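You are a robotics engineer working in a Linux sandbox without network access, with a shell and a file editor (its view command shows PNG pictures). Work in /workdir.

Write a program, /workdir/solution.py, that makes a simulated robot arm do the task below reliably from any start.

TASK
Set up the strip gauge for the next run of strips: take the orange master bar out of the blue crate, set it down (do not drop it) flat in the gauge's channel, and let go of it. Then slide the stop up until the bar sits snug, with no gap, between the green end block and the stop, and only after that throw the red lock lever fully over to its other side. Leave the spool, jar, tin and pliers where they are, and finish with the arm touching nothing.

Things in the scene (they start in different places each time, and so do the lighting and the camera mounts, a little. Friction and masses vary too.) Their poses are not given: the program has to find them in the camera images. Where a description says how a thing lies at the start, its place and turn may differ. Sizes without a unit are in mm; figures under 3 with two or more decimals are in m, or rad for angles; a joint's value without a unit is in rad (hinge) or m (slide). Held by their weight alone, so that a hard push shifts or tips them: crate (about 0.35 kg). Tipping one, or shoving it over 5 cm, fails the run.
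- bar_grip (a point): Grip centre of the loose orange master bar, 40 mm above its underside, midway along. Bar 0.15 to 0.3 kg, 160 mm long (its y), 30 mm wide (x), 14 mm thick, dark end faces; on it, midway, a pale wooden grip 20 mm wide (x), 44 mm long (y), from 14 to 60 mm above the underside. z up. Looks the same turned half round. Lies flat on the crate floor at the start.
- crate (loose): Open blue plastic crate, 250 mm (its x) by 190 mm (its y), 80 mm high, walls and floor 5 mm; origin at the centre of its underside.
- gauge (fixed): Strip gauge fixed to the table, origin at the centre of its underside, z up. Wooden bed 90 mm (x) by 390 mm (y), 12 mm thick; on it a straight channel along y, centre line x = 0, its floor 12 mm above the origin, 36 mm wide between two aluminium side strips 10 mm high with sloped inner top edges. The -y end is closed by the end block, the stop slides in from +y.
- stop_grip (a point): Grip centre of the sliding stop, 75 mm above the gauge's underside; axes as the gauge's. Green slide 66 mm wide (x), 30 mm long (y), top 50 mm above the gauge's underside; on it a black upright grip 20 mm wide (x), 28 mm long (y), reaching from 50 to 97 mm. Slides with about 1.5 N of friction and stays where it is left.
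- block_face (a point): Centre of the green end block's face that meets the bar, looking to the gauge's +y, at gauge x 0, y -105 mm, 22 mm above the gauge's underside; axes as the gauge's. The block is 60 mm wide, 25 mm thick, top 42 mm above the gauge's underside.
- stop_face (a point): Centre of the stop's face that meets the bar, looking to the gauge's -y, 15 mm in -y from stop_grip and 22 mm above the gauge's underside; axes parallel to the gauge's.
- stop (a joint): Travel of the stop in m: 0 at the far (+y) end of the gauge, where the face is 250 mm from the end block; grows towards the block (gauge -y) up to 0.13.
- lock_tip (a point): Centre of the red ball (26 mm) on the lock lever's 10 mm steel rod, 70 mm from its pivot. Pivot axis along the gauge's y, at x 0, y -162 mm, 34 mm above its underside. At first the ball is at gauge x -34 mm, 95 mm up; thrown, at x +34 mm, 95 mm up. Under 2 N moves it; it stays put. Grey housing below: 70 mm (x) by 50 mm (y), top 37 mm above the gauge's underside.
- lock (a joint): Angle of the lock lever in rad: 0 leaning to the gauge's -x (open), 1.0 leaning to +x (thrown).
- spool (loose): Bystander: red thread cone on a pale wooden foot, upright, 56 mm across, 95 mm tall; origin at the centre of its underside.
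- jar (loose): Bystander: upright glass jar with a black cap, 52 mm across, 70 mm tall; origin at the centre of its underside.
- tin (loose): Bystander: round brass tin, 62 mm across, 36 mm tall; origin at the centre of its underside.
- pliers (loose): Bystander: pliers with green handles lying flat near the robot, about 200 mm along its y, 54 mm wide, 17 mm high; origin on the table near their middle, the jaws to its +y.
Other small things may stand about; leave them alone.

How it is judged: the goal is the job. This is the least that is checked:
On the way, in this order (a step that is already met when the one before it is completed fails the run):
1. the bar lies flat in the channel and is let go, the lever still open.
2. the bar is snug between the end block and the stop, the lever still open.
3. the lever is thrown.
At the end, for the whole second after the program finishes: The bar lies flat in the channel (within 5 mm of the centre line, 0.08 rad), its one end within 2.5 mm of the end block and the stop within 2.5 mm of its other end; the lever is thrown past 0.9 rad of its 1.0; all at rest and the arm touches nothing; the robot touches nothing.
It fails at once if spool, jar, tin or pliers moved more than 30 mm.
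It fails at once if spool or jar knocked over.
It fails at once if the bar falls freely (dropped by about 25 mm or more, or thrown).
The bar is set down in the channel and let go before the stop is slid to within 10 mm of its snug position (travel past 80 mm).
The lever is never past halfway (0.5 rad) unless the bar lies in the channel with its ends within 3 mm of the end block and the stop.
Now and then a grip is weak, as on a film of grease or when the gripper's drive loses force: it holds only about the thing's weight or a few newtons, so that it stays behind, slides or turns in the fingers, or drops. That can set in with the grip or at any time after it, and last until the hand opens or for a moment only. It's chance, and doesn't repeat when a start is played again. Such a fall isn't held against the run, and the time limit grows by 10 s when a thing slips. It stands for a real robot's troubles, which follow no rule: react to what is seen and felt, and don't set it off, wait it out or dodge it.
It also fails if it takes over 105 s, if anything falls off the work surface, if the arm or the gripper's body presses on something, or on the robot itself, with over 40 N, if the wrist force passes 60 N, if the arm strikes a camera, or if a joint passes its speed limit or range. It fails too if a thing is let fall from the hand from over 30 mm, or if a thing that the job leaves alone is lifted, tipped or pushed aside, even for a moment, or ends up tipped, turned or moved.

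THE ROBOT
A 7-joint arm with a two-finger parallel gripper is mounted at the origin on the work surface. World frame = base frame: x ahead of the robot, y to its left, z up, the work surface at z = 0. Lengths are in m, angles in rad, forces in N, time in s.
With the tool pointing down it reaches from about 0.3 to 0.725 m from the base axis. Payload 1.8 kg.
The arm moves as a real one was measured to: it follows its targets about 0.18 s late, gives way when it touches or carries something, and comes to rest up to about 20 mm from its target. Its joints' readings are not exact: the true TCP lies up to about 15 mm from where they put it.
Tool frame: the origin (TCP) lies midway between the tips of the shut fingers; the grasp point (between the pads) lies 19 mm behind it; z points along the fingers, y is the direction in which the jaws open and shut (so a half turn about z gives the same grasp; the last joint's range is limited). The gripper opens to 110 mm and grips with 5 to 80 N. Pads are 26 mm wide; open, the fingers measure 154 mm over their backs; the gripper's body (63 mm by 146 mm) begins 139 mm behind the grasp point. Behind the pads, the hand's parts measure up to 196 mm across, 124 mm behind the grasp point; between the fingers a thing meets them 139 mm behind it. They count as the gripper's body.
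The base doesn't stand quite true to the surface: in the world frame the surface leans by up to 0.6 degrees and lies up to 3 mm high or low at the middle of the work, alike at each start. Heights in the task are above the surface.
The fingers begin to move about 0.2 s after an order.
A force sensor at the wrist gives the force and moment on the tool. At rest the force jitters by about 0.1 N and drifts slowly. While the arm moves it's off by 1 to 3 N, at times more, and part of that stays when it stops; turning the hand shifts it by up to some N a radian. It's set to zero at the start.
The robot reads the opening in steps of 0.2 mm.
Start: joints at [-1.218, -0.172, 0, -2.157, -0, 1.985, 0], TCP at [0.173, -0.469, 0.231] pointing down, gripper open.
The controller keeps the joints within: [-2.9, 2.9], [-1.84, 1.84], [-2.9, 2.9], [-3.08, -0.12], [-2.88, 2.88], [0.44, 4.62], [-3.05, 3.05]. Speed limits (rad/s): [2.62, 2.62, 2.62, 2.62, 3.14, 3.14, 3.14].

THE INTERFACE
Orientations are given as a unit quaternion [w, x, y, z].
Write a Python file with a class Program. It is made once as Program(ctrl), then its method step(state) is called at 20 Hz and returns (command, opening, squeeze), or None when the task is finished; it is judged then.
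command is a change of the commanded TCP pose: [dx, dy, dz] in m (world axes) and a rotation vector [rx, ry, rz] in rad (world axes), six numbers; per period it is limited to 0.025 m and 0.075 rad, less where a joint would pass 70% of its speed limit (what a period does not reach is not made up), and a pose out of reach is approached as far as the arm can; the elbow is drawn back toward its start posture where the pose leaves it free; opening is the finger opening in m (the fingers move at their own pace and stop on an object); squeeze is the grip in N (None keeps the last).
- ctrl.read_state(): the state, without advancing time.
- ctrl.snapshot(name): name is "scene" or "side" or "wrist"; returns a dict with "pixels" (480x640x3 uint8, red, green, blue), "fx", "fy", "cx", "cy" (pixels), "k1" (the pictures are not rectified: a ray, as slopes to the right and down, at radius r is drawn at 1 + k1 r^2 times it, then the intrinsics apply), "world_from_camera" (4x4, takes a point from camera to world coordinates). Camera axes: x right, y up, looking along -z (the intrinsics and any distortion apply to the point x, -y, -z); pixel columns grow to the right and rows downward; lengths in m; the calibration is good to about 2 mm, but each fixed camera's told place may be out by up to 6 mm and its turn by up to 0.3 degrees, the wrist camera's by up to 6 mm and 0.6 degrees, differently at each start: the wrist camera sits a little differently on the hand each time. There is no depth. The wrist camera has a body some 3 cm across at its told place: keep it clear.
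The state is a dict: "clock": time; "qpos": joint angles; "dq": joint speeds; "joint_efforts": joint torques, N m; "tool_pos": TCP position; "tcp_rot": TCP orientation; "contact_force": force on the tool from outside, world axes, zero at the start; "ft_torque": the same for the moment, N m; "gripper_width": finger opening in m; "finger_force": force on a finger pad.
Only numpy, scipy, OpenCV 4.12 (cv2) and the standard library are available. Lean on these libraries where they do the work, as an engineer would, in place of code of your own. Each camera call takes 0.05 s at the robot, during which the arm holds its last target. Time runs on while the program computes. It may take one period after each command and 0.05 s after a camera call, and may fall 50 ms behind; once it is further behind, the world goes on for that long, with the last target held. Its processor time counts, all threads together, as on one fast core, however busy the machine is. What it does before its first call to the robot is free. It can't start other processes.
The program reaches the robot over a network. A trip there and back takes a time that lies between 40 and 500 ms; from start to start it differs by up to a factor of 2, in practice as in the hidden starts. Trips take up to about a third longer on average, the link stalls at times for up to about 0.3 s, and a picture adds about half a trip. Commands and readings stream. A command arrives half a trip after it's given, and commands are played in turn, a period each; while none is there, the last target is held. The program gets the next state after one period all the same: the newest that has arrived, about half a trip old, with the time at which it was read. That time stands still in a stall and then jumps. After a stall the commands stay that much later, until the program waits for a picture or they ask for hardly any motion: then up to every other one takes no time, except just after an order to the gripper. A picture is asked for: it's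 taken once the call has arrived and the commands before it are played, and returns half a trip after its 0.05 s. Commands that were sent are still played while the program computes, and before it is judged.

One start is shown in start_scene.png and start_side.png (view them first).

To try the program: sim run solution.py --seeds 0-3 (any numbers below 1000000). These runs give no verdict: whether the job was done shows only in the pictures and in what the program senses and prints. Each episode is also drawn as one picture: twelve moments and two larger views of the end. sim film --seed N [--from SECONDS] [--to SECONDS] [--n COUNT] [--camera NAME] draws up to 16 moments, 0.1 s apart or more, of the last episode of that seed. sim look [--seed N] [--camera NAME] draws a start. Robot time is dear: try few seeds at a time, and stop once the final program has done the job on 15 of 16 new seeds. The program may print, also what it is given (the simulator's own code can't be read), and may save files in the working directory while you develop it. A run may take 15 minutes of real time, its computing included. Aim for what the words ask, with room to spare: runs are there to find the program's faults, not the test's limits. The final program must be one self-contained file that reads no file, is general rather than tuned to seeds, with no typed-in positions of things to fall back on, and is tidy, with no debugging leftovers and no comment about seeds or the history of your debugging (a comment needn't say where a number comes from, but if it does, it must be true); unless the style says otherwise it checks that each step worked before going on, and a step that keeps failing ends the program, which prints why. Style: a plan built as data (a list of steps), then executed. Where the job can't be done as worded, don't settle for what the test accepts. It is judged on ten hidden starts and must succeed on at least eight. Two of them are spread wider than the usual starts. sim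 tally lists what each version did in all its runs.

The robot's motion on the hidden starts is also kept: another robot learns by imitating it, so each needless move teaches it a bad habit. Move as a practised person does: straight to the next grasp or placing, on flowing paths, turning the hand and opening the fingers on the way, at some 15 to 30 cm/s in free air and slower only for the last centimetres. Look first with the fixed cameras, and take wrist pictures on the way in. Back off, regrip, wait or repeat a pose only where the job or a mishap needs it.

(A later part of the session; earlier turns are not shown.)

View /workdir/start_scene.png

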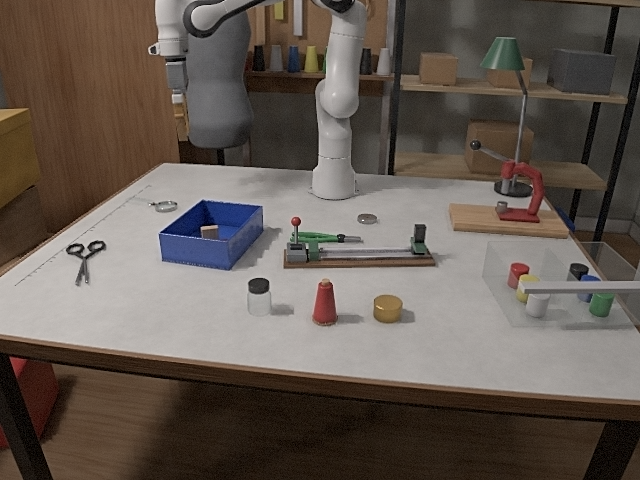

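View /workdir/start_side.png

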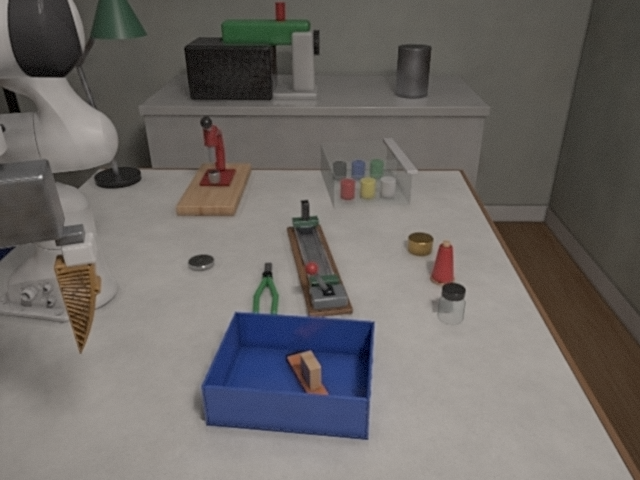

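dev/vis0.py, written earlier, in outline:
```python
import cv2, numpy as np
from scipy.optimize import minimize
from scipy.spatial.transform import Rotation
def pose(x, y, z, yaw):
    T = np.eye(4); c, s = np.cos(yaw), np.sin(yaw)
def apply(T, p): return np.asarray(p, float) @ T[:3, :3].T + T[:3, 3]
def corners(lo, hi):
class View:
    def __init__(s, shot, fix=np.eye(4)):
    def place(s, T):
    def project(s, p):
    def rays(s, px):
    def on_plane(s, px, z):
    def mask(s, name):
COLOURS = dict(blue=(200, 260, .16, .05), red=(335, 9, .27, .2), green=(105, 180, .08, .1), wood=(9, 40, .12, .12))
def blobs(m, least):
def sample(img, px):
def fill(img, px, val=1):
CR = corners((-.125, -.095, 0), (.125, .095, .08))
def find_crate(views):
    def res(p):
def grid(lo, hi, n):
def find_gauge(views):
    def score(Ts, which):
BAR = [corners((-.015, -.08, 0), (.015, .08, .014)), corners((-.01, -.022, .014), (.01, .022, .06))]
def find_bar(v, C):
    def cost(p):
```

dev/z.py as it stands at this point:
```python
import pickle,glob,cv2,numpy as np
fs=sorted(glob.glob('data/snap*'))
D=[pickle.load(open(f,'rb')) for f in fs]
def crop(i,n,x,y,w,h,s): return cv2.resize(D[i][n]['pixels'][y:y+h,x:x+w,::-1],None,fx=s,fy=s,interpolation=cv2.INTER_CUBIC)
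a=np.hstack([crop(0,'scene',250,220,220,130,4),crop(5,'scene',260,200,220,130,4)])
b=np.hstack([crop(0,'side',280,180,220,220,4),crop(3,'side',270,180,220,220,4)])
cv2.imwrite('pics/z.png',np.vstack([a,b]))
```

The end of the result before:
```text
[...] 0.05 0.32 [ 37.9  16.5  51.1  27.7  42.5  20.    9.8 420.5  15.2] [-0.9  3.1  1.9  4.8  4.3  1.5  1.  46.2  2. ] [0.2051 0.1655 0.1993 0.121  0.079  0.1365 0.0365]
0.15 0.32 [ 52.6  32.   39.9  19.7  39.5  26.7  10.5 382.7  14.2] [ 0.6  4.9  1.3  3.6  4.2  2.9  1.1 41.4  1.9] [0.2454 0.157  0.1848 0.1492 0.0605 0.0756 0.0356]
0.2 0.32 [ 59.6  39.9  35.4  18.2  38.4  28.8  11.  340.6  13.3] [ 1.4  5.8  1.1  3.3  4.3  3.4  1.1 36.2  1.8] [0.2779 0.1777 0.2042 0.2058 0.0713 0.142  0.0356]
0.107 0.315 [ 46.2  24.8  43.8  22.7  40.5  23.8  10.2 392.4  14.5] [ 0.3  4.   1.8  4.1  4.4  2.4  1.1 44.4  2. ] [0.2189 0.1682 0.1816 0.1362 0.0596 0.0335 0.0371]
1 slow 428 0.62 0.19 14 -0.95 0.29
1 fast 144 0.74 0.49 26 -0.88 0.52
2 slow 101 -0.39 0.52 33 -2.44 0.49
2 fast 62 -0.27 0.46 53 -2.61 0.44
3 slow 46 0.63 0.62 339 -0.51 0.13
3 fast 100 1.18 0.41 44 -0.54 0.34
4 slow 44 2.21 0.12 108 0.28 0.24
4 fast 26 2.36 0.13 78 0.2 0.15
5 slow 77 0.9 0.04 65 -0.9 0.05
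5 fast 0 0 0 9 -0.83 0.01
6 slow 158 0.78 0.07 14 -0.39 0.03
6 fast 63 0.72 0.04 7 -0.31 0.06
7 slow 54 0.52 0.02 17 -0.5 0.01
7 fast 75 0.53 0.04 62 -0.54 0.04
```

```bash
cd /workdir; cat > dev/z.py <<'E'
import pickle,glob,cv2,numpy as np
from vis0 import *
np.set_printoptions(precision=5,suppress=True)
D=[pickle.load(open(f,'rb')) for f in ('data/ex_788691.pkl','data/ex_479468.pkl')]
def crop(i,n,x,y,w,h,s): return cv2.resize(D[i]['pics'][n][1]['pixels'][y:y+h,x:x+w,::-1],None,fx=s,fy=s,interpolation=cv2.INTER_CUBIC)
a=np.hstack([crop(0,2,60,250,120,120,5),crop(0,2,380,250,120,120,5),crop(1,5,240,80,120,120,5)])
b=np.hstack([crop(0,10,180,70,200,200,3),crop(1,9,170,130,200,200,3),crop(0,9,170,130,200,200,3)])
cv2.imwrite('pics/z.png',np.vstack([a,b]))
_,p,st,_=D[0]['pics'][2]
T=np.eye(4);T[:3,:3]=Rotation.from_quat(st['tcp_rot'],scalar_first=True).as_matrix();T[:3,3]=st['tool_pos']
print(np.linalg.inv(T)@p['world_from_camera'])
for _,p,st,_ in D[0]['pics'][3:]:
    T=np.eye(4);T[:3,:3]=Rotation.from_quat(st['tcp_rot'],scalar_first=True).as_matrix();T[:3,3]=st['tool_pos']
    print((np.linalg.inv(T)@p['world_from_camera'])[:3,3])
E
python3 dev/z.py
```

View /workdir/pics/z.png

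```text
[[-0.00038  0.97221  0.23409  0.07848]
 [ 1.       0.00035  0.00018  0.01572]
 [ 0.0001   0.23409 -0.97221 -0.22194]
 [ 0.       0.       0.       1.     ]]
[ 0.08377  0.01374 -0.22337]
[ 0.07854  0.01578 -0.22197]
[ 0.07848  0.01576 -0.22196]
[ 0.07845  0.01576 -0.22202]
[ 0.07849  0.01575 -0.22193]
[ 0.07853  0.01574 -0.22192]
[ 0.07855  0.01569 -0.22192]
[ 0.07847  0.01575 -0.22185]
```

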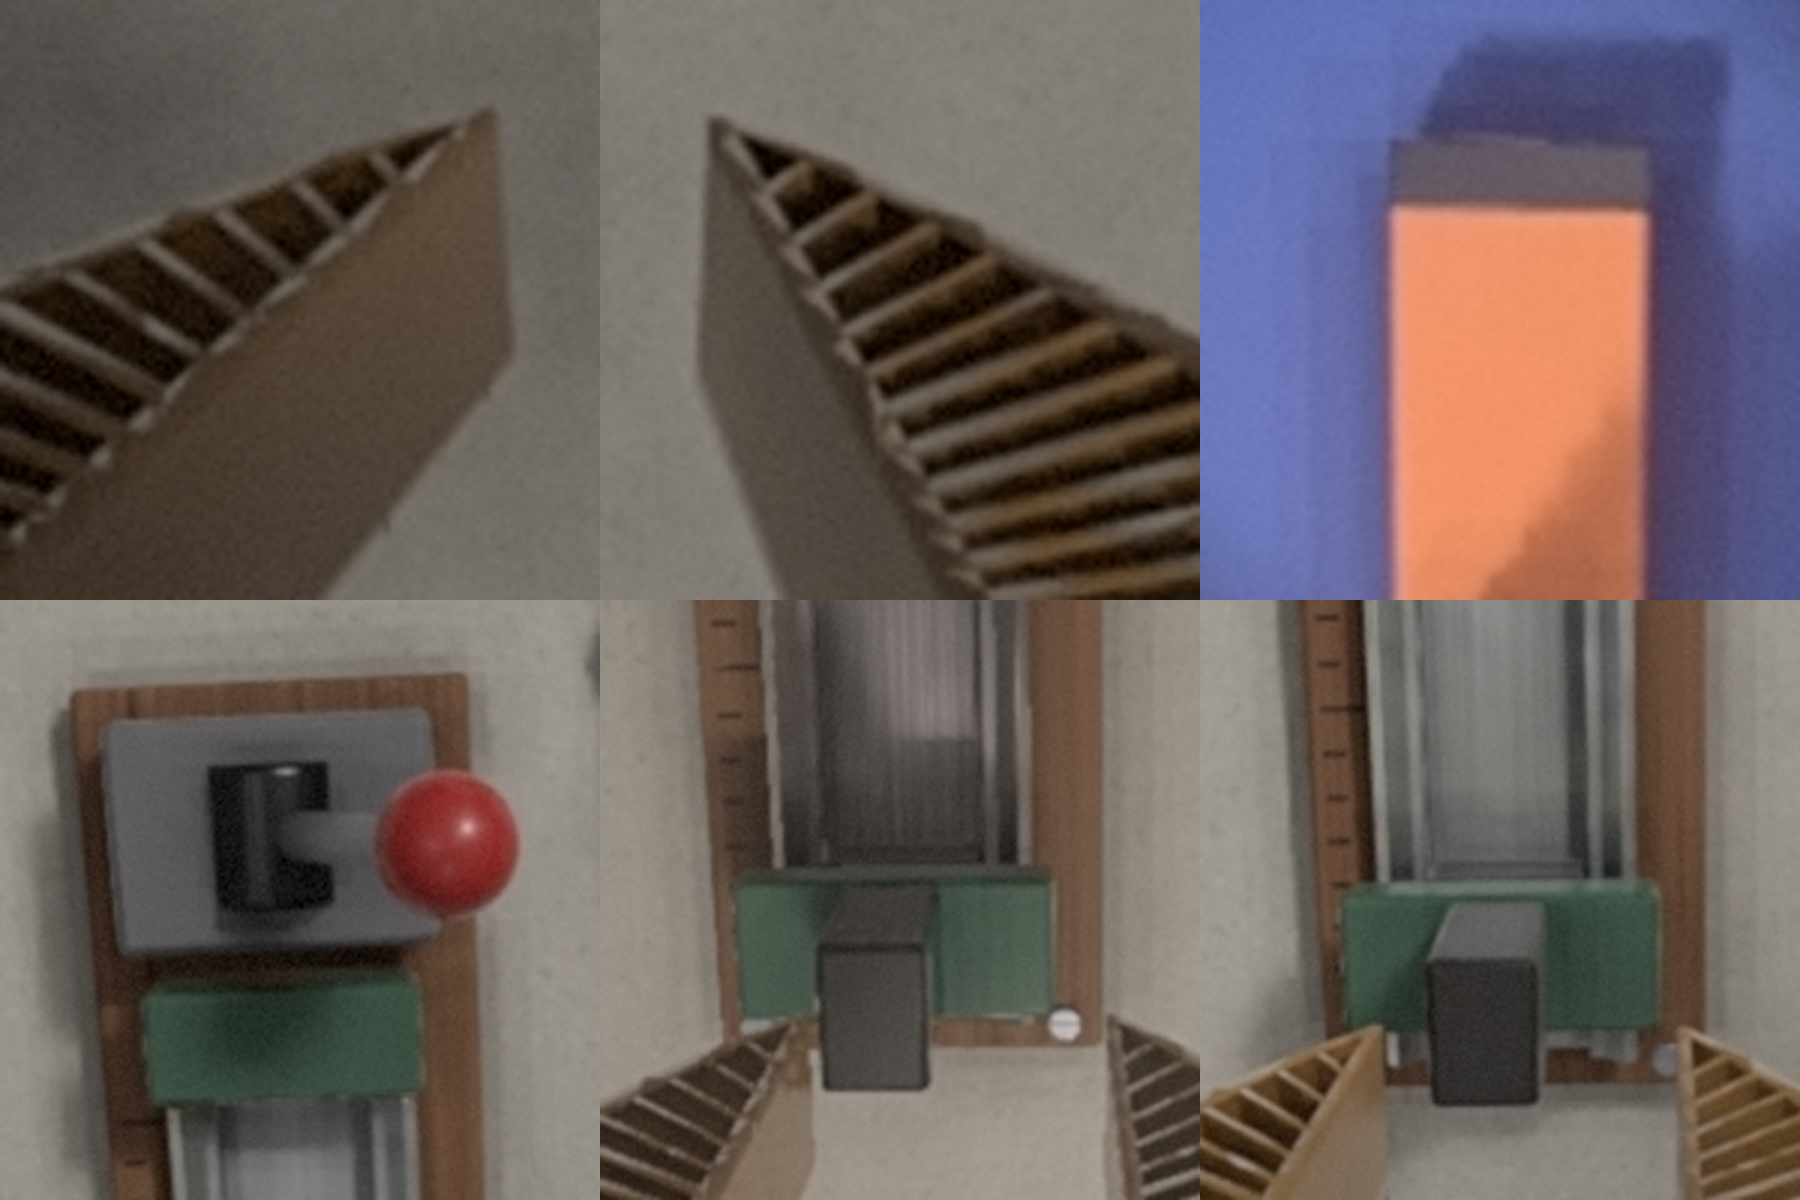

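```bash
cd /workdir; cat > dev/t4.py <<'E'
import pickle,glob
from vis0 import *
np.set_printoptions(precision=1,suppress=True,linewidth=200)
S=[pickle.load(open(f,'rb')) for f in sorted(glob.glob('data/snap*'))]
M=np.array([[-0.00038,0.97221,0.23409,0.07848],[1,0.00035,0.00018,0.01572],[0.0001,0.23409,-0.97221,-0.22194],[0,0,0,1]])
out=[]
for d in S:
    v=View(d['wrist']); v.place(M); f=v.rgb@np.array([.6,-.3,-1.3])
    r=[]
    def onx(px,x):
        dd=v.rays(px); return (v.eye+dd*(x-v.eye[0])/dd[:,:1])[0]*1e3
    for sg in (-1,1):
        for x,y,z,dirn in [(0,.055,0,(0,-1,0))]+[(-.013,.055,z,(0,-1,0)) for z in (-.01,-.03,-.05)]+[(.013,.056-z*.35,z,(0,1,0)) for z in (-.005,-.015,-.025,-.04,-.055,-.07)]:
            s=np.linspace(-.008,.008,161); P=np.array([x,y*sg,z])+s[:,None]*np.array(dirn)*sg
            pr=sample(f.astype(np.float32),v.project(P)[None])[0]; g=pr[:-10]-pr[10:]
            g=g*(np.abs(pr[10:]+1)<.5)
            k=np.where(g>.6*g.max())[0][-1]; k=k-8+np.argmax(g[max(k-8,0):k+1]); r.append(P[k+5,1]*1e3)
    out.append(r)
out=np.array(out);print(out);print(np.median(out,0)); print(np.median(out[:,10:]-out[:,:10],0)/2)
im=S[0]['wrist']['pixels'][...,::-1].copy();v=View(S[0]['wrist']); v.place(M)
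for sg in (-1,1):
  for z in np.arange(0,-.13,-.01):
    for x,y in ((.013,.055),(-.013,.055),(.013,.056-z*.35)): cv2.circle(im,tuple(v.project([x,y*sg,z]).round().astype(int)),1,(0,255,0))
D=pickle.load(open('data/ex_788691.pkl','rb'))['pics'][7][1];im2=D['pixels'][...,::-1].copy()
for sg in (-1,1):
  for z in np.arange(0,-.13,-.01):
    for x,y in ((.013,.01),(-.013,.01),(.013,.011-z*.35)): cv2.circle(im2,tuple(v.project([x,y*sg,z]).round().astype(int)),1,(0,255,0))
cv2.imwrite('pics/z.png',cv2.resize(np.vstack([im[240:],im2[240:]]),None,fx=2.5,fy=2.5))
E
python3 dev/t4.py
```

View /workdir/pics/z.png

```text
Traceback (most recent call last):
  File "/workdir/dev/t4.py", line 17, in <module>
    k=np.where(g>.6*g.max())[0][-1]; k=k-8+np.argmax(g[max(k-8,0):k+1]); r.append(P[k+5,1]*1e3)
      ~~~~~~~~~~~~~~~~~~~~~~~~~^^^^
IndexError: index -1 is out of bounds for axis 0 with size 0
```

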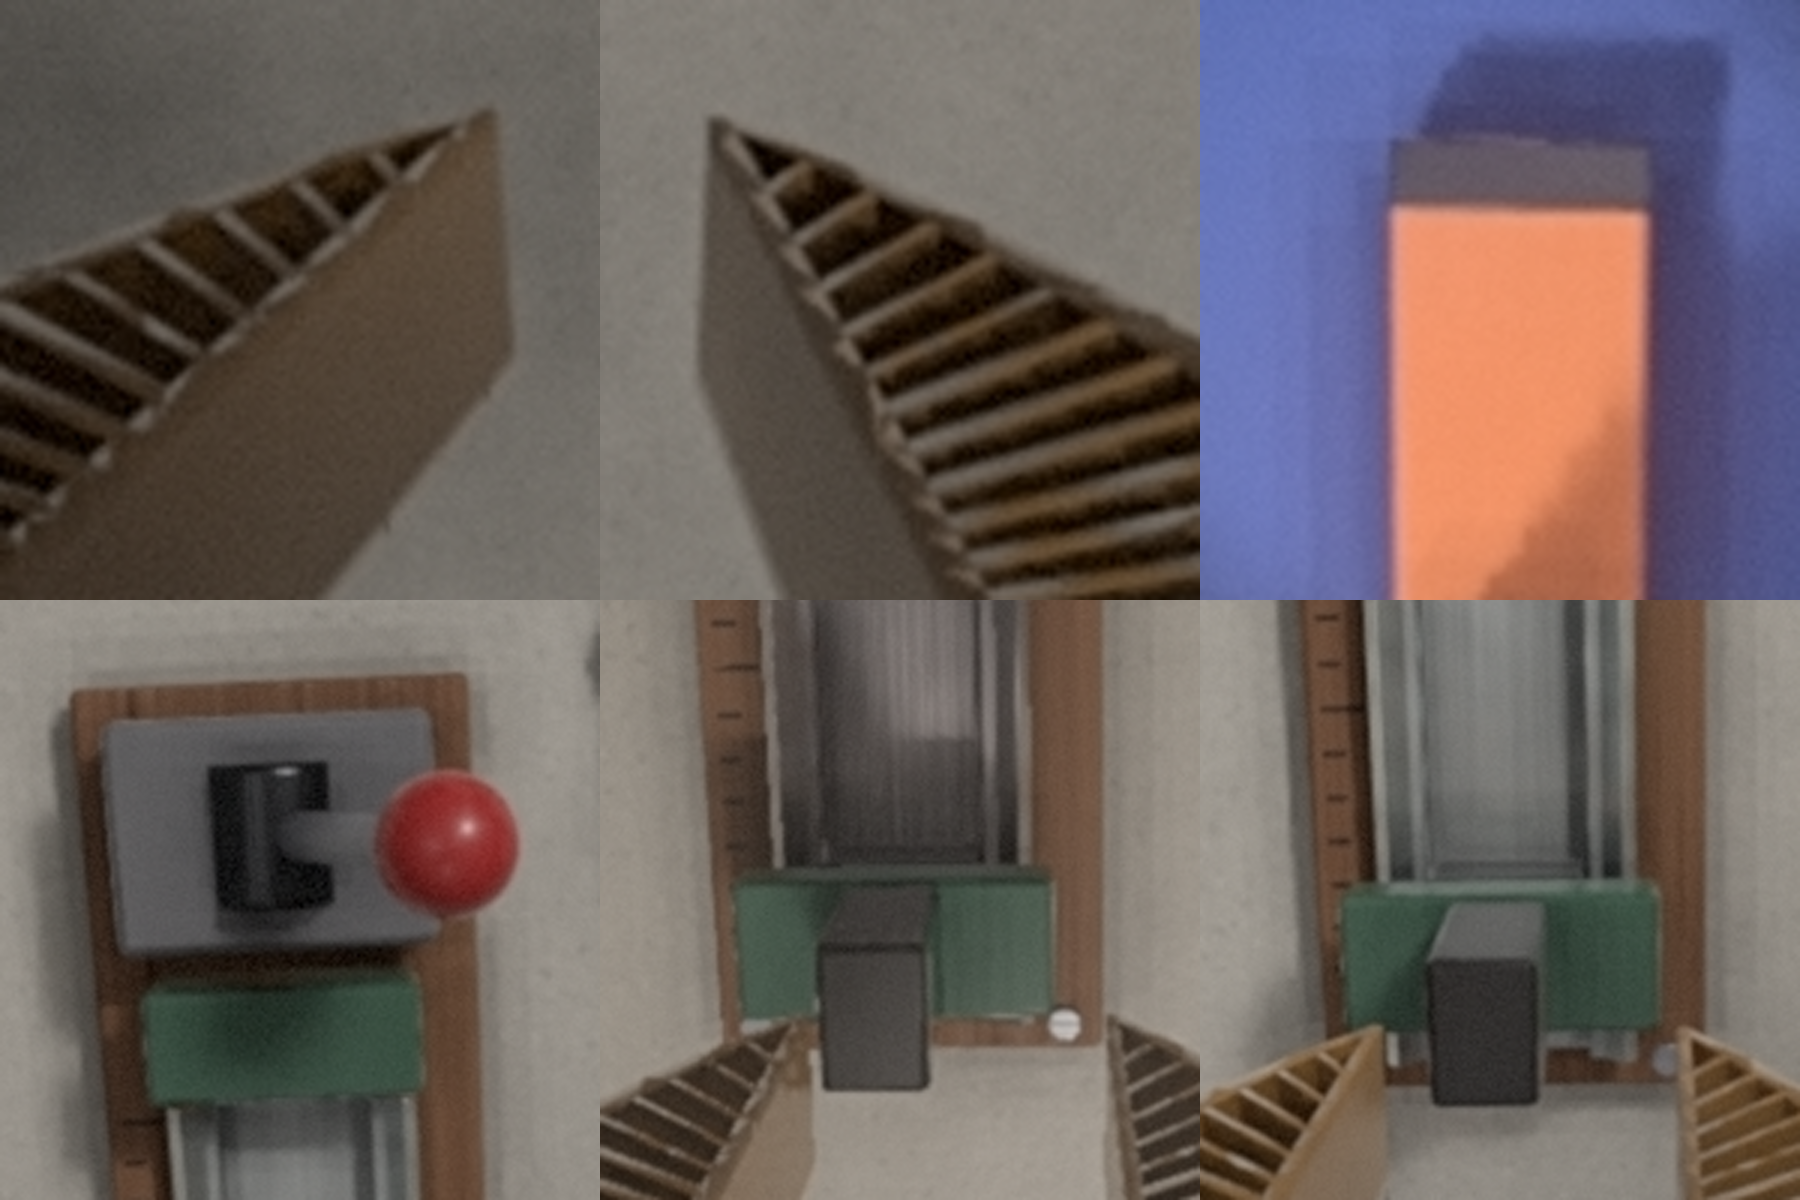

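```bash
cd /workdir; sed -i 's/g=g\*(np.abs(pr\[10:\]+1)<.5)/g=g*(np.abs(pr[10:]+1)<.5)+1e-6/; s/k=np.where(g>.6/k=np.where(g>=.6/' dev/t4.py; python3 dev/t4.py
```

View /workdir/pics/z.png

```text
[[-60.9 -59.7 -59.5 -59.6 -59.1 -60.9 -67.9 -74.1 -81.4 -86.3  50.5  50.   50.   50.   61.   54.4  59.1  65.7  74.1  78. ]
 [-57.6 -56.9 -56.9 -57.1 -58.2 -65.2 -68.5 -71.3 -81.4 -87.3  54.7  55.4  55.5  55.7  59.3  65.   69.8  75.8  82.5  87.8]
 [-54.8 -53.3 -53.3 -53.4 -62.5 -54.8 -61.  -67.6 -73.3 -86.7  55.9  54.8  54.7  54.6  65.   55.1  61.9  69.2  74.5  80.1]
 [-56.  -52.9 -52.6 -52.5 -62.9 -53.4 -57.1 -63.5 -72.8 -77.7  55.8  55.4  55.7  55.7  62.8  57.4  63.9  70.8  76.5  82.4]
 [-54.3 -59.3 -59.3 -59.3 -50.5 -60.4 -72.  -74.8 -77.5 -73.2  54.2  59.   59.   59.   60.1  61.6  62.9  76.7  81.9  74.4]
 [-56.2 -55.2 -55.4 -55.3 -56.1 -60.4 -65.5 -70.8 -79.5 -86.7  57.   56.6  56.6  56.8  58.2  63.8  66.   74.9  81.8  86.9]
 [-58.1 -58.4 -58.4 -58.5 -58.4 -63.  -68.  -72.2 -75.5 -76.6  53.3  53.8  53.8  53.8  56.4  63.1  65.5  74.1  80.8  85.8]
 [-54.8 -57.9 -58.2 -58.3 -65.2 -68.8 -68.  -76.7 -74.5 -88.5  53.7  55.4  56.   56.1  65.2  68.8  71.5  76.7  68.5  87.2]]
[-56.1 -57.4 -57.5 -57.7 -58.8 -60.7 -67.9 -71.8 -76.5 -86.5  54.4  55.4  55.6  55.7  60.5  62.4  64.7  74.5  78.7  84.1]
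[55.7 56.  56.  56.1 59.4 61.5 66.2 73.  77.9 82.8]
```

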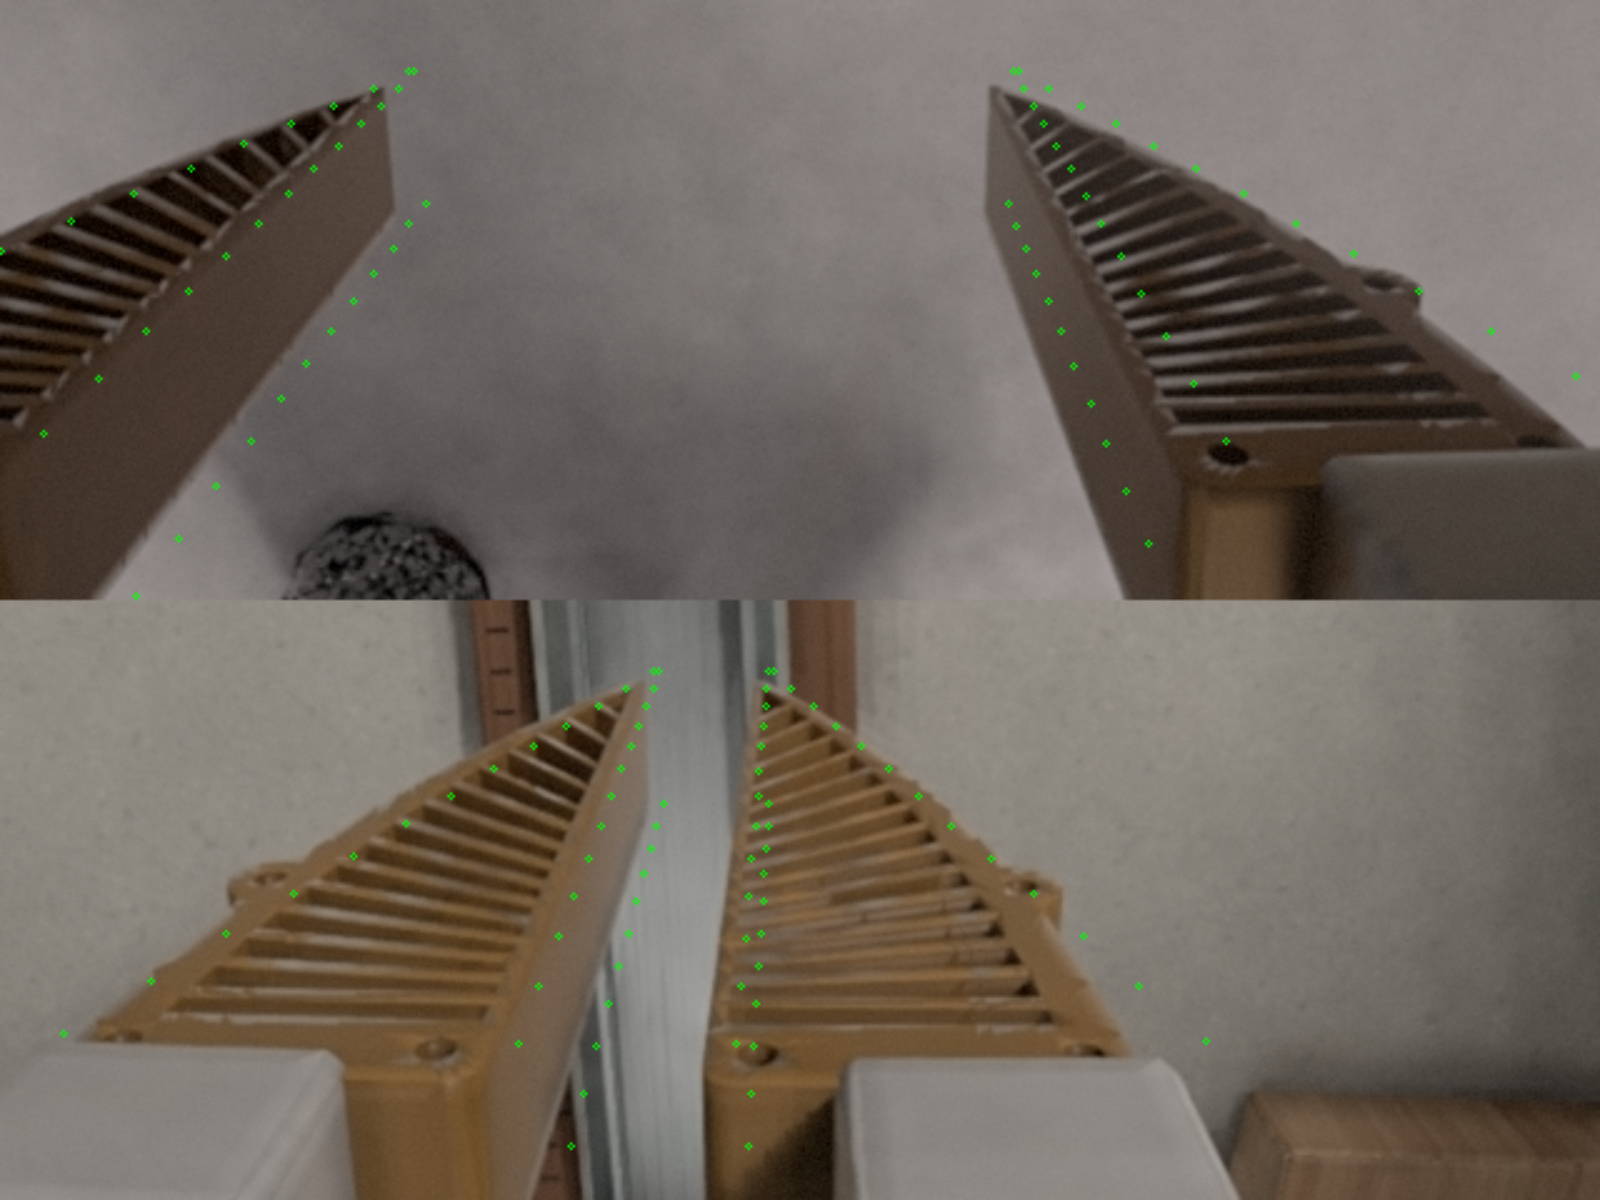

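```bash
cd /workdir; cat > dev/p1_vision.py <<'E'
"""Strip gauge set-up: master bar into the channel, stop snug, lock lever thrown.

The fixed cameras give a first idea of where things lie. Wrist pictures, taken on the way in,
place them relative to the hand. The job itself is the list PLAN at the end of the file.
Poses are 4x4 matrices, lengths are in m.
"""
from collections import deque, namedtuple

import cv2
import numpy as np
from scipy.optimize import least_squares, minimize
from scipy.spatial.transform import Rotation

cv2.setNumThreads(1)


class Mishap(Exception):
    """A step did not work; `resume` names the step of the plan that puts it right."""

    def __init__(self, why, resume=None):
        super().__init__(why)
        self.resume = resume


# ---------------------------------------------------------------- geometry

def pose(x=0.0, y=0.0, z=0.0, yaw=0.0):
    c, s = np.cos(yaw), np.sin(yaw)
    return np.array([[c, -s, 0, x], [s, c, 0, y], [0, 0, 1, z], [0, 0, 0, 1.0]])


def twist(p):
    """The pose with translation p[:3] and rotation vector p[3:]."""
    T = np.eye(4)
    T[:3, :3] = cv2.Rodrigues(np.asarray(p[3:], float))[0]
    T[:3, 3] = p[:3]
    return T


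def apply(T, points):
    return np.asarray(points, float) @ T[:3, :3].T + T[:3, 3]


def yaw_of(T):
    return np.arctan2(T[1, 0], T[0, 0])


def wrap(angle, period=2 * np.pi):
    return (angle + period / 2) % period - period / 2


def grid(xs, ys, zs):
    return np.array([(x, y, z) for x in xs for y in ys for z in zs], float)


inv = np.linalg.inv

# ---------------------------------------------------------------- the things

# A convex part, and the mix of red, green and blue that is higher inside its outline than outside.
Part = namedtuple("Part", "points tint")
WARM, GREEN, RED, BLUE = (1, 0, -1), (-2, 2, 0), (1, -1, 0), (-1, 0, 1)
DARK_WARM = (0.6, -0.3, -1.3)

CRATE_INSIDE = np.array([0.120, 0.090])
CRATE_FLOOR, CRATE_RIM = 0.005, 0.080
CRATE = Part(grid((-0.125, 0.125), (-0.095, 0.095), (0, CRATE_RIM)), BLUE)

BAR_HALF = 0.080
BAR_ORANGE = Part(grid((-0.015, 0.015), (-0.072, 0.072), (0, 0.014)), WARM)
BAR_BODY = grid((-0.015, 0.015), (-BAR_HALF, BAR_HALF), (0, 0.014))
BAR_GRIP = grid((-0.010, 0.010), (-0.022, 0.022), (0.014, 0.060))

CHANNEL_FLOOR, BLOCK_FACE = 0.012, -0.105
BED = Part(grid((-0.045, 0.045), (-0.195, 0.195), (0, 0.012)), WARM)
BLOCK = Part(grid((-0.030, 0.030), (-0.130, BLOCK_FACE), (0.012, 0.042)), GREEN)

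# The stop's own frame lies on the gauge's underside, below the middle of its grip.
STOP_FAR, STOP_HALF = 0.160, 0.015
STOP_SNUG = BLOCK_FACE + 2 * BAR_HALF + STOP_HALF
SLIDE = Part(grid((-0.033, 0.033), (-STOP_HALF, STOP_HALF), (0.030, 0.050)), GREEN)
STOP_GRIP = grid((-0.010, 0.010), (-0.014, 0.014), (0.050, 0.097))

LEVER_PIVOT, LEVER_LENGTH, BALL_RADIUS = np.array([0, -0.162, 0.034]), 0.070, 0.013


def ball_at(lock):
    """Centre of the lever's ball in the gauge's frame, for a lock angle from 0 to 1."""
    return LEVER_PIVOT + LEVER_LENGTH * np.array([np.sin(lock - 0.5), 0, np.cos(lock - 0.5)])


def fingers(opening, length=0.040, back=0.0175):
    """The two fingers as wedges in the tool frame, `back` thick at `length` from their tips."""
    profile = [(0, 0), (FT, 0), (0, -length), (back, -length)]
    return [np.array([(x, side * (opening / 2 + FO + y), z) for x in (-FW, FW) for y, z in profile])
            for side in (-1, 1)]
FT, FO, FW = .001, 0, .012

# ---------------------------------------------------------------- pictures

# Hue from, hue to (degrees) and least saturation.
COLOURS = {"blue": (200, 260, 0.16), "red": (335, 9, 0.27), "green": (105, 180, 0.08),
           "wood": (9, 40, 0.12), "orange": (355, 27, 0.40)}


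def sample(image, pixels):
    pixels = np.asarray(pixels, np.float32)
    return cv2.remap(image, pixels[..., 0], pixels[..., 1], cv2.INTER_LINEAR,
                     borderMode=cv2.BORDER_REPLICATE)


def fill(image, pixels, value=1):
    hull = cv2.convexHull(np.round(np.clip(pixels, -2000, 2000) * 16).astype(np.int32))
    cv2.fillConvexPoly(image, hull, value, shift=4)


def blobs(mask, least, most=np.inf):
    """The pixels of each connected patch with an area in the range, largest first."""
    _, labels, stats, _ = cv2.connectedComponentsWithStats(mask)
    for i in 1 + np.argsort(-stats[1:, cv2.CC_STAT_AREA]):
        x, y, w, h, area = stats[i]
        if least <= area <= most:
            yield np.argwhere(labels[y:y + h, x:x + w] == i)[:, ::-1] + (x, y)


class View:
    """A picture, balanced so that the grey table is white, and the camera that took it."""

    def __init__(self, shot, correction=np.eye(4)):
        self.K = np.array([[shot["fx"], 0, shot["cx"]], [0, shot["fy"], shot["cy"]], [0, 0, 1]])
        self.k1 = shot["k1"]
        self.pose = np.array(shot["world_from_camera"]) @ correction
        self.from_world = inv(self.pose)
        self.eye = self.pose[:3, 3]
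        rgb = cv2.GaussianBlur(np.asarray(shot["pixels"], np.float32), (0, 0), 0.8)
        few = rgb[::8, ::8].reshape(-1, 3)
        grey = few[np.ptp(few, axis=1) <= 0.2 * few.mean(1)]
        grey = grey if len(grey) > 50 else few
        white = np.median(grey[grey.mean(1) >= np.median(grey.mean(1))], axis=0)
        self.rgb = cv2.transform(rgb, np.diag(1 / np.maximum(white, 1)))
        self.hsv = None
        self.hidden = np.zeros(rgb.shape[:2], np.uint8)

    def project(self, points):
        c = apply(self.from_world, points)
        slope = c[..., :2] * (1, -1) / np.maximum(-c[..., 2:], 1e-3)
        r2 = np.minimum((slope ** 2).sum(-1, keepdims=True), 1.5)
        return slope * (1 + self.k1 * r2) * np.diag(self.K)[:2] + self.K[:2, 2]

    def on_plane(self, pixels, z):
        """Where the pixels' rays meet the level plane at height z."""
        pixels = np.asarray(pixels, float).reshape(-1, 1, 2)
        slope = cv2.undistortPoints(pixels, self.K, np.array([self.k1, 0, 0, 0]))[:, 0]
        rays = np.c_[slope * (1, -1), -np.ones(len(slope))] @ self.pose[:3, :3].T
        return self.eye + rays * (z - self.eye[2]) / rays[:, 2:]

    def mask(self, colour):
        if self.hsv is None:
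            self.hsv = cv2.split(cv2.cvtColor(self.rgb, cv2.COLOR_RGB2HSV))
        (hue, saturation, value), (first, last, least) = self.hsv, COLOURS[colour]
        join = np.logical_and if first < last else np.logical_or
        found = join(hue > first, hue < last) & (saturation > least) & (value > 0.08)
        return (found & (self.hidden == 0)).astype(np.uint8)

    def cover(self, solids):
        """The hidden part of the picture, with these convex solids added."""
        hidden = self.hidden.copy()
        for points in solids:
            fill(hidden, self.project(points))
        return hidden

    def ball(self, T, centre):
        """The lever's ball, as the disc that faces this camera, in the frame T."""
        axes = np.linalg.svd([apply(inv(T), self.eye) - centre])[2][1:]
        turn = np.linspace(0, 2 * np.pi, 16, endpoint=False)
        return Part(centre + BALL_RADIUS * np.c_[np.cos(turn), np.sin(turn)] @ axes, RED)


def outline(view, T, parts, hidden):
    """Visible points on the parts' outlines, with their outward normals and tints."""
    points, normals, tints = [], [], []
    for part in parts:
        pixels = view.project(apply(T, part.points))
        hull = cv2.convexHull(pixels.astype(np.float32), returnPoints=False)[:, 0]
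        for a, b in zip(hull, np.roll(hull, -1)):
            along = pixels[b] - pixels[a]
            length = np.linalg.norm(along)
            n = int(min(length / 5 + 0.2, 40))
            share = (np.arange(n)[:, None] + 0.5) / max(n, 1)
            points += list(part.points[a] + share * (part.points[b] - part.points[a]))
            normals += [np.array([along[1], -along[0]]) / max(length, 1e-9)] * n
            tints += [part.tint] * n
    points, normals = np.reshape(points, (-1, 3)), np.reshape(normals, (-1, 2))
    u, v = np.round(view.project(apply(T, points))).astype(int).T
    height, width = hidden.shape
    seen = (u > 3) & (u < width - 4) & (v > 3) & (v < height - 4)
    seen[seen] = hidden[v[seen], u[seen]] == 0
    return points[seen], normals[seen], np.reshape(tints, (-1, 3)).astype(np.float32)[seen]


def fit(view, T, parts, spread, reach, before=(), turns=(0.0,)):
    """Refine the pose T so that the parts' outlines lie on colour edges of the picture.

    spread: how far T may be out, along and about its own axes. reach: how far to search, in
    pixels. before: solids in T's frame that may hide the outlines. turns: other yaws to try.
    Returns the pose and the share of the visible outline that was found.
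    """
    def visible(at):
        hidden = cv2.dilate(view.cover([apply(at, solid) for solid in before]), np.ones((7, 7), np.uint8))
        return outline(view, at, parts, hidden)

    points, normals, tints = visible(T)
    if len(points) < 12:
        return T, 0.0

    steps = np.arange(-reach, reach + 1, 3, dtype=np.float32)
    shifts = np.stack(np.meshgrid(steps, steps), -1).reshape(-1, 1, 2)
    few = slice(None, None, 1 + len(points) // 70)
    best = -np.inf
    for turn in turns:
        at = view.project(apply(T @ pose(yaw=turn), points[few])) + shifts
        step = sample(view.rgb, at - 3 * normals[few]) - sample(view.rgb, at + 3 * normals[few])
        step = np.einsum("spc,pc->sp", step, tints[few])
        score = (step / (np.abs(step) + 0.15)).mean(1)
        if score.max() > best:
            best, shift, p = score.max(), shifts[score.argmax()], np.array([0, 0, 0, 0, 0, turn])

    def solve(goal, weight, tolerance):
        def residual(x):
            miss = ((view.project(apply(T @ twist(x * spread), points)) - goal) * normals).sum(1)
            return np.r_[weight * miss / (1 + (miss / tolerance) ** 2) ** 0.35, 2 * x]
        return least_squares(residual, p / spread, method="lm", xtol=1e-3, ftol=1e-3).x * spread

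    spread = np.array(spread, float)
    p = solve(view.project(apply(T @ twist(p), points)) + shift, 1.0, np.inf)
    for span in (8, 5, 3):
        points, normals, tints = visible(T @ twist(p))
        if len(points) < 12:
            return T, 0.0
        at = view.project(apply(T @ twist(p), points))
        offsets = np.arange(-span - 1, span + 1.1, 0.5)
        profile = sample(view.rgb, at[:, None] + offsets[:, None] * normals[:, None])
        profile = np.einsum("poc,pc->po", profile, tints)
        drop = profile[:, :-4] - profile[:, 4:]
        peak = drop.max(1, keepdims=True)
        near = np.abs(offsets[2:-2] - offsets[2:-2][drop.argmax(1), None]) <= 2
        mass = near * np.maximum(drop - 0.6 * peak, 0) + 1e-9
        offset = mass @ offsets[2:-2] / mass.sum(1)
        weight = np.clip(peak[:, 0] / 0.06, 0, 1)
        p = solve(at + offset[:, None] * normals, weight, span / 3)
    DBG.append((view, at, normals, offset, weight))
    return T @ twist(p), float(np.mean((np.abs(offset) < 1.5) & (weight > 0.5)))
DBG = []
E
cat > dev/t5.py <<'E'
import pickle,glob,time
import p1_vision as V
from p1_vision import *
np.set_printoptions(precision=1,suppress=True,linewidth=200)
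S=[pickle.load(open(f,'rb'))['wrist'] for f in sorted(glob.glob('data/snap*'))]
D=[pickle.load(open(f,'rb')) for f in ('data/ex_788691.pkl','data/ex_479468.pkl')]
M=np.array([[-0.00038,0.97221,0.23409,0.07848],[1,0.00035,0.00018,0.01572],[0.0001,0.23409,-0.97221,-0.22194],[0,0,0,1]])
def cal(shot,w):
    v=View(shot); F=fingers(w); 
    bases=[apply(inv(M),f[f[:,2]<0])  for f in fingers(w)]
    rest=[apply(inv(M),np.vstack([f[f[:,2]<0],f[f[:,2]<0]-[0,0,.03]])) for f in F]
    T,q=fit(v,v.pose,[Part(apply(inv(M),f),DARK_WARM) for f in F],[.004]*3+[.006]*3,21,before=rest)
    return inv(v.pose)@T,q
def draw(k=-1):
    v,at,n,o,w=DBG[k]; im=cv2.resize((np.clip(v.rgb/1.4,0,1)[...,::-1]*255).astype(np.uint8),None,fx=2,fy=2)
    for a,b,c,d in zip(at,n,o,w): cv2.circle(im,tuple((a*2+.5).round().astype(int)),1,(0,255,0) if abs(c)<1.5 and d>.5 else (0,0,255),-1)
    return im
if __name__=='__main__':
  for V.FT,V.FO,V.FW in [(.001,0,.012),(.001,0,.013),(.0015,0,.0125),(.0005,0,.012),(.001,.0005,.012)]:
    print(V.FT,V.FO,V.FW);R=[]
    for s,w in [(s,.1105) for s in S]+[(d['pics'][i][1],d['pics'][i][2]['gripper_width']) for d in D for i in (2,9,7)]:
        t=time.time();T,q=cal(s,w); R.append([*(apply(M@T@inv(M),[0,0,0])*1e3),*(cv2.Rodrigues(T[:3,:3])[0][:,0]*1e3),q*100,np.median(np.abs(DBG[-1][3]))*100,(time.time()-t)*1e3])
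    R=np.array(R); print(R if V.FT==.001 and V.FW==.012 and V.FO==0 else R[8:]); print('mean',R[:8].mean(0))
  cv2.imwrite('pics/z.png',np.vstack([draw(k)[480:800] for k in (-14,-10,-6,-5,-1)]))
E
python3 dev/t5.py
```

```text
0.001 0 0.012
[[ -0.8  -4.9  -1.9  -1.9   2.8   1.9  92.1  75.9  32.3]
 [  2.   -1.   -3.5  -1.1   1.1   1.8  80.3  58.5  28.2]
 [ -2.4   0.4   0.1  -2.1  -0.7  -2.1  94.9  55.2  25.8]
 [ -1.5   0.4  -2.9  -2.1   1.2   4.1  77.   62.   30.3]
 [  6.3   0.7   1.4   1.7  -0.4  -1.3  81.7  49.1  26.8]
 [  1.2   0.8  -5.3  -1.8   0.1   1.5  87.5  75.8  26.2]
 [  0.9  -2.1  -2.2  -0.9   1.7   3.5  93.4  45.8  29.6]
 [  2.9  -0.8   3.5   0.9   0.6   3.5  83.1  64.1  28.7]
 [  0.3  -2.4  -2.   -1.4   0.9  -2.1  88.5  47.3  26.5]
 [  0.1  -2.1  -0.7  -0.7   0.5  -1.5  61.4 111.1  26.1]
 [ -0.3  -2.4  -1.3  -0.9   1.6  -0.2  78.6  49.9  25.5]
 [  2.3   1.8  -2.5  -0.6  -0.9  -0.4  85.2  37.6  25.7]
 [  2.7   2.2  -2.6  -0.2  -0.4   1.   74.   73.9  26.7]
 [  2.1   1.9  -1.1  -0.    0.    0.3  70.7  83.9  27.4]]
mean [ 1.1 -0.8 -1.3 -0.9  0.8  1.6 86.3 60.8 28.5]
0.001 0 0.013
[[ -0.3  -2.4  -2.3  -1.2   0.4  -3.5  82.   31.3  26.6]
 [ -1.   -2.6  -0.1  -1.    0.8  -1.1  43.2 174.4  30.9]
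 [ -1.2  -2.6  -0.8  -1.1   1.   -1.2  82.9  54.   27.4]
 [  1.6   1.9  -2.9  -0.4  -0.2   0.1  96.7  30.8  26.5]
 [  1.8   1.8  -1.8  -0.1  -0.8  -0.5  73.6  73.8  27.6]
 [  1.1   1.8  -1.2  -0.3  -0.1   0.1  75.6  57.   27.4]]
mean [ 0.6 -0.8 -1.8 -0.7  1.1  2.1 88.6 37.7 25.4]
0.0015 0 0.0125
[[ -0.   -2.5  -2.1  -1.3  -0.   -4.4  90.3  41.9  26.1]
 [ -0.6  -2.6  -0.1  -0.8   0.8  -1.1  50.  142.4  30.9]
 [ -0.8  -2.5  -1.   -1.1   1.1  -0.9  78.6  52.4  27. ]
 [  1.8   1.9  -2.7  -0.8  -0.2   0.6  95.1  34.1  26.5]
 [  2.1   1.9  -1.9  -0.2  -0.6  -0.1  70.   57.   28.1]
 [  1.4   1.8  -1.   -0.3  -0.3   0.   75.6  68.8  25.6]]
mean [ 0.7 -0.8 -1.6 -0.8  1.1  2.  90.3 32.3 26.4]
0.0005 0 0.012
[[  0.4  -2.4  -2.   -1.4   1.   -1.7  86.9  48.   24.1]
 [  0.2  -2.1  -0.7  -0.7   0.5  -1.5  61.4 106.4  26.4]
 [ -0.1  -2.4  -1.2  -0.8   1.5  -0.1  78.6  58.   25.8]
 [  2.4   1.8  -2.5  -0.4  -0.9  -0.4  86.9  37.2  27.3]
 [  2.8   2.2  -2.6  -0.2  -0.3   1.1  74.   70.2  25.7]
 [  2.2   1.9  -1.1  -0.    0.    0.3  70.7  75.5  23.8]]
mean [ 1.2 -0.8 -1.3 -0.8  0.8  1.9 86.  58.1 26.1]
0.001 0.0005 0.012
[[ -0.3  -2.5  -0.   -1.3   1.   -1.6  83.1  57.2  23.6]
 [ -0.3  -1.8  -0.7  -1.1   0.4  -1.7  59.1 104.6  24.7]
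 [ -0.7  -1.9  -1.1  -0.8   1.1  -0.5  73.2  62.3  24.7]
 [  1.7   1.7  -0.6  -0.5  -1.   -0.5  85.   49.6  25.3]
 [  2.    2.2  -0.5  -0.3  -0.6   1.2  72.   76.7  25.1]
 [  1.4   2.    0.4  -0.1  -0.8   0.2  65.9  88.9  25.2]]
mean [ 0.5 -1.   0.5 -0.8  0.7  1.5 83.8 64.5 25.6]
```

```bash
cd /workdir; python3 - <<'E'
import re
s=open('dev/t5.py').read()
s=s.replace("[(.001,0,.012),(.001,0,.013),(.0015,0,.0125),(.0005,0,.012),(.001,.0005,.012)]","[(.0015,0.0003,.013),(.002,0.0003,.0128),(.0015,.0003,.0127)]").replace("print(R if V.FT==.001 and V.FW==.012 and V.FO==0 else R[8:])","print(R)")
open('dev/t5.py','w').write(s)
E
python3 dev/t5.py
```

View /workdir/pics/z.png

```text
0.0015 0.0003 0.013
[[ -1.7  -5.   -1.1  -1.5   2.5   1.3  87.1  24.   30.8]
 [  1.   -1.   -2.8  -0.7   1.9   3.2  88.7  31.8  24.2]
 [ -3.3   0.4   0.7  -1.8  -0.6  -2.   90.   42.1  24.5]
 [ -2.6   0.6  -2.6  -2.2   1.7   4.8  87.1  48.8  24.5]
 [  5.3   0.6   2.2   1.8  -0.   -1.6  90.   40.   23.1]
 [  0.4   0.8  -4.6  -1.2   0.1   1.6  84.1  27.5  25.2]
 [  0.   -2.2  -1.5  -0.7   2.1   4.2  74.6  43.1  23.8]
 [  2.   -0.9   4.2   1.    0.7   3.7  89.8  36.   24.9]
 [ -0.8  -2.5  -1.1  -1.2   0.3  -3.8  80.3  34.9  24.2]
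 [ -1.4  -2.4   0.2  -1.1   0.4  -1.6  44.2 153.9  27.6]
 [ -1.7  -2.5   0.   -1.3   0.3  -1.4  75.6  51.8  27.4]
 [  1.2   1.9  -1.8  -0.5  -0.2   0.5  91.7  33.   23.6]
 [  1.3   1.9  -0.8  -0.3  -1.2  -0.4  68.   66.7  25.4]
 [  0.6   1.9  -0.2  -0.5  -0.7   0.   73.2  60.   25.9]]
mean [ 0.1 -0.8 -0.7 -0.7  1.   1.9 86.4 36.7 25.1]
0.002 0.0003 0.0128
[[ -1.7  -5.   -1.1  -1.7   2.5   1.4  85.5  29.   25. ]
 [  1.   -1.   -2.8  -1.1   2.    3.1  88.9  32.4  24.5]
 [ -3.2   0.4   0.7  -2.1  -0.8  -2.5  88.9  39.   27.2]
 [ -2.6   0.6  -2.6  -2.5   1.8   5.   84.1  50.   27.3]
 [  5.3   0.7   2.1   1.5   0.3  -1.1  91.9  45.3  25.6]
 [  0.3   0.8  -4.6  -1.5   0.1   1.4  85.7  22.9  27.8]
 [  0.   -2.2  -1.5  -1.    2.    4.2  84.1  43.8  25.1]
 [  1.9  -0.9   4.2   0.8   0.6   3.2  86.9  34.3  26. ]
 [ -0.7  -2.5  -1.2  -1.4   0.   -4.6  87.3  37.   27.3]
 [ -1.4  -2.7   0.6  -1.1   0.5  -1.6  48.9 149.9  30.7]
 [ -1.9  -2.4  -0.1  -1.2   0.5  -1.   69.   57.1  27.5]
 [  1.2   1.9  -1.7  -1.   -0.1   0.3  95.2  33.9  25.7]
 [  1.3   1.9  -0.6  -0.5  -1.1  -0.6  67.3  65.7  29.3]
 [  0.4   1.9  -0.3  -0.6  -0.7   0.1  71.4  70.   26.4]]
mean [ 0.1 -0.8 -0.7 -1.   1.1  1.8 87.  37.1 26.1]
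0.0015 0.0003 0.0127
[[ -1.5  -5.   -1.   -1.5   2.6   1.6  88.5  30.3  23.5]
 [  1.1  -1.   -2.6  -0.9   2.1   3.5  90.2  29.6  24.8]
 [ -3.1   0.4   0.8  -1.8  -0.8  -2.4  90.   26.5  25.3]
 [ -2.5   0.5  -2.2  -2.4   1.8   5.3  87.1  62.7  24. ]
 [  5.4   0.7   2.2   1.7   0.4  -0.6  95.   38.3  24.5]
 [  0.4   0.7  -4.4  -1.4   0.1   1.5  88.7  21.2  24.6]
 [  0.3  -2.2  -1.4  -0.6   1.8   3.8  90.3  31.6  25.7]
 [  2.1  -0.9   4.4   0.9   0.6   3.3  90.   29.7  27.6]
 [ -0.5  -2.6  -1.   -1.1  -0.1  -4.3  90.2  35.1  25.8]
 [ -1.1  -2.5   0.4  -1.    0.4  -1.6  53.5 146.2  31.4]
 [ -1.4  -2.4  -0.3  -1.2   0.6  -1.   70.7  47.6  28.8]
 [  1.3   1.9  -1.6  -0.6  -0.1   0.9  95.   39.8  25.9]
 [  1.5   2.   -0.8  -0.2  -0.9   0.1  69.4  50.   25.6]
 [  0.8   1.9  -0.2  -0.5  -0.7   0.1  75.6  70.7  25.8]]
mean [ 0.3 -0.9 -0.5 -0.8  1.1  2.  90.  33.7 25. ]
```

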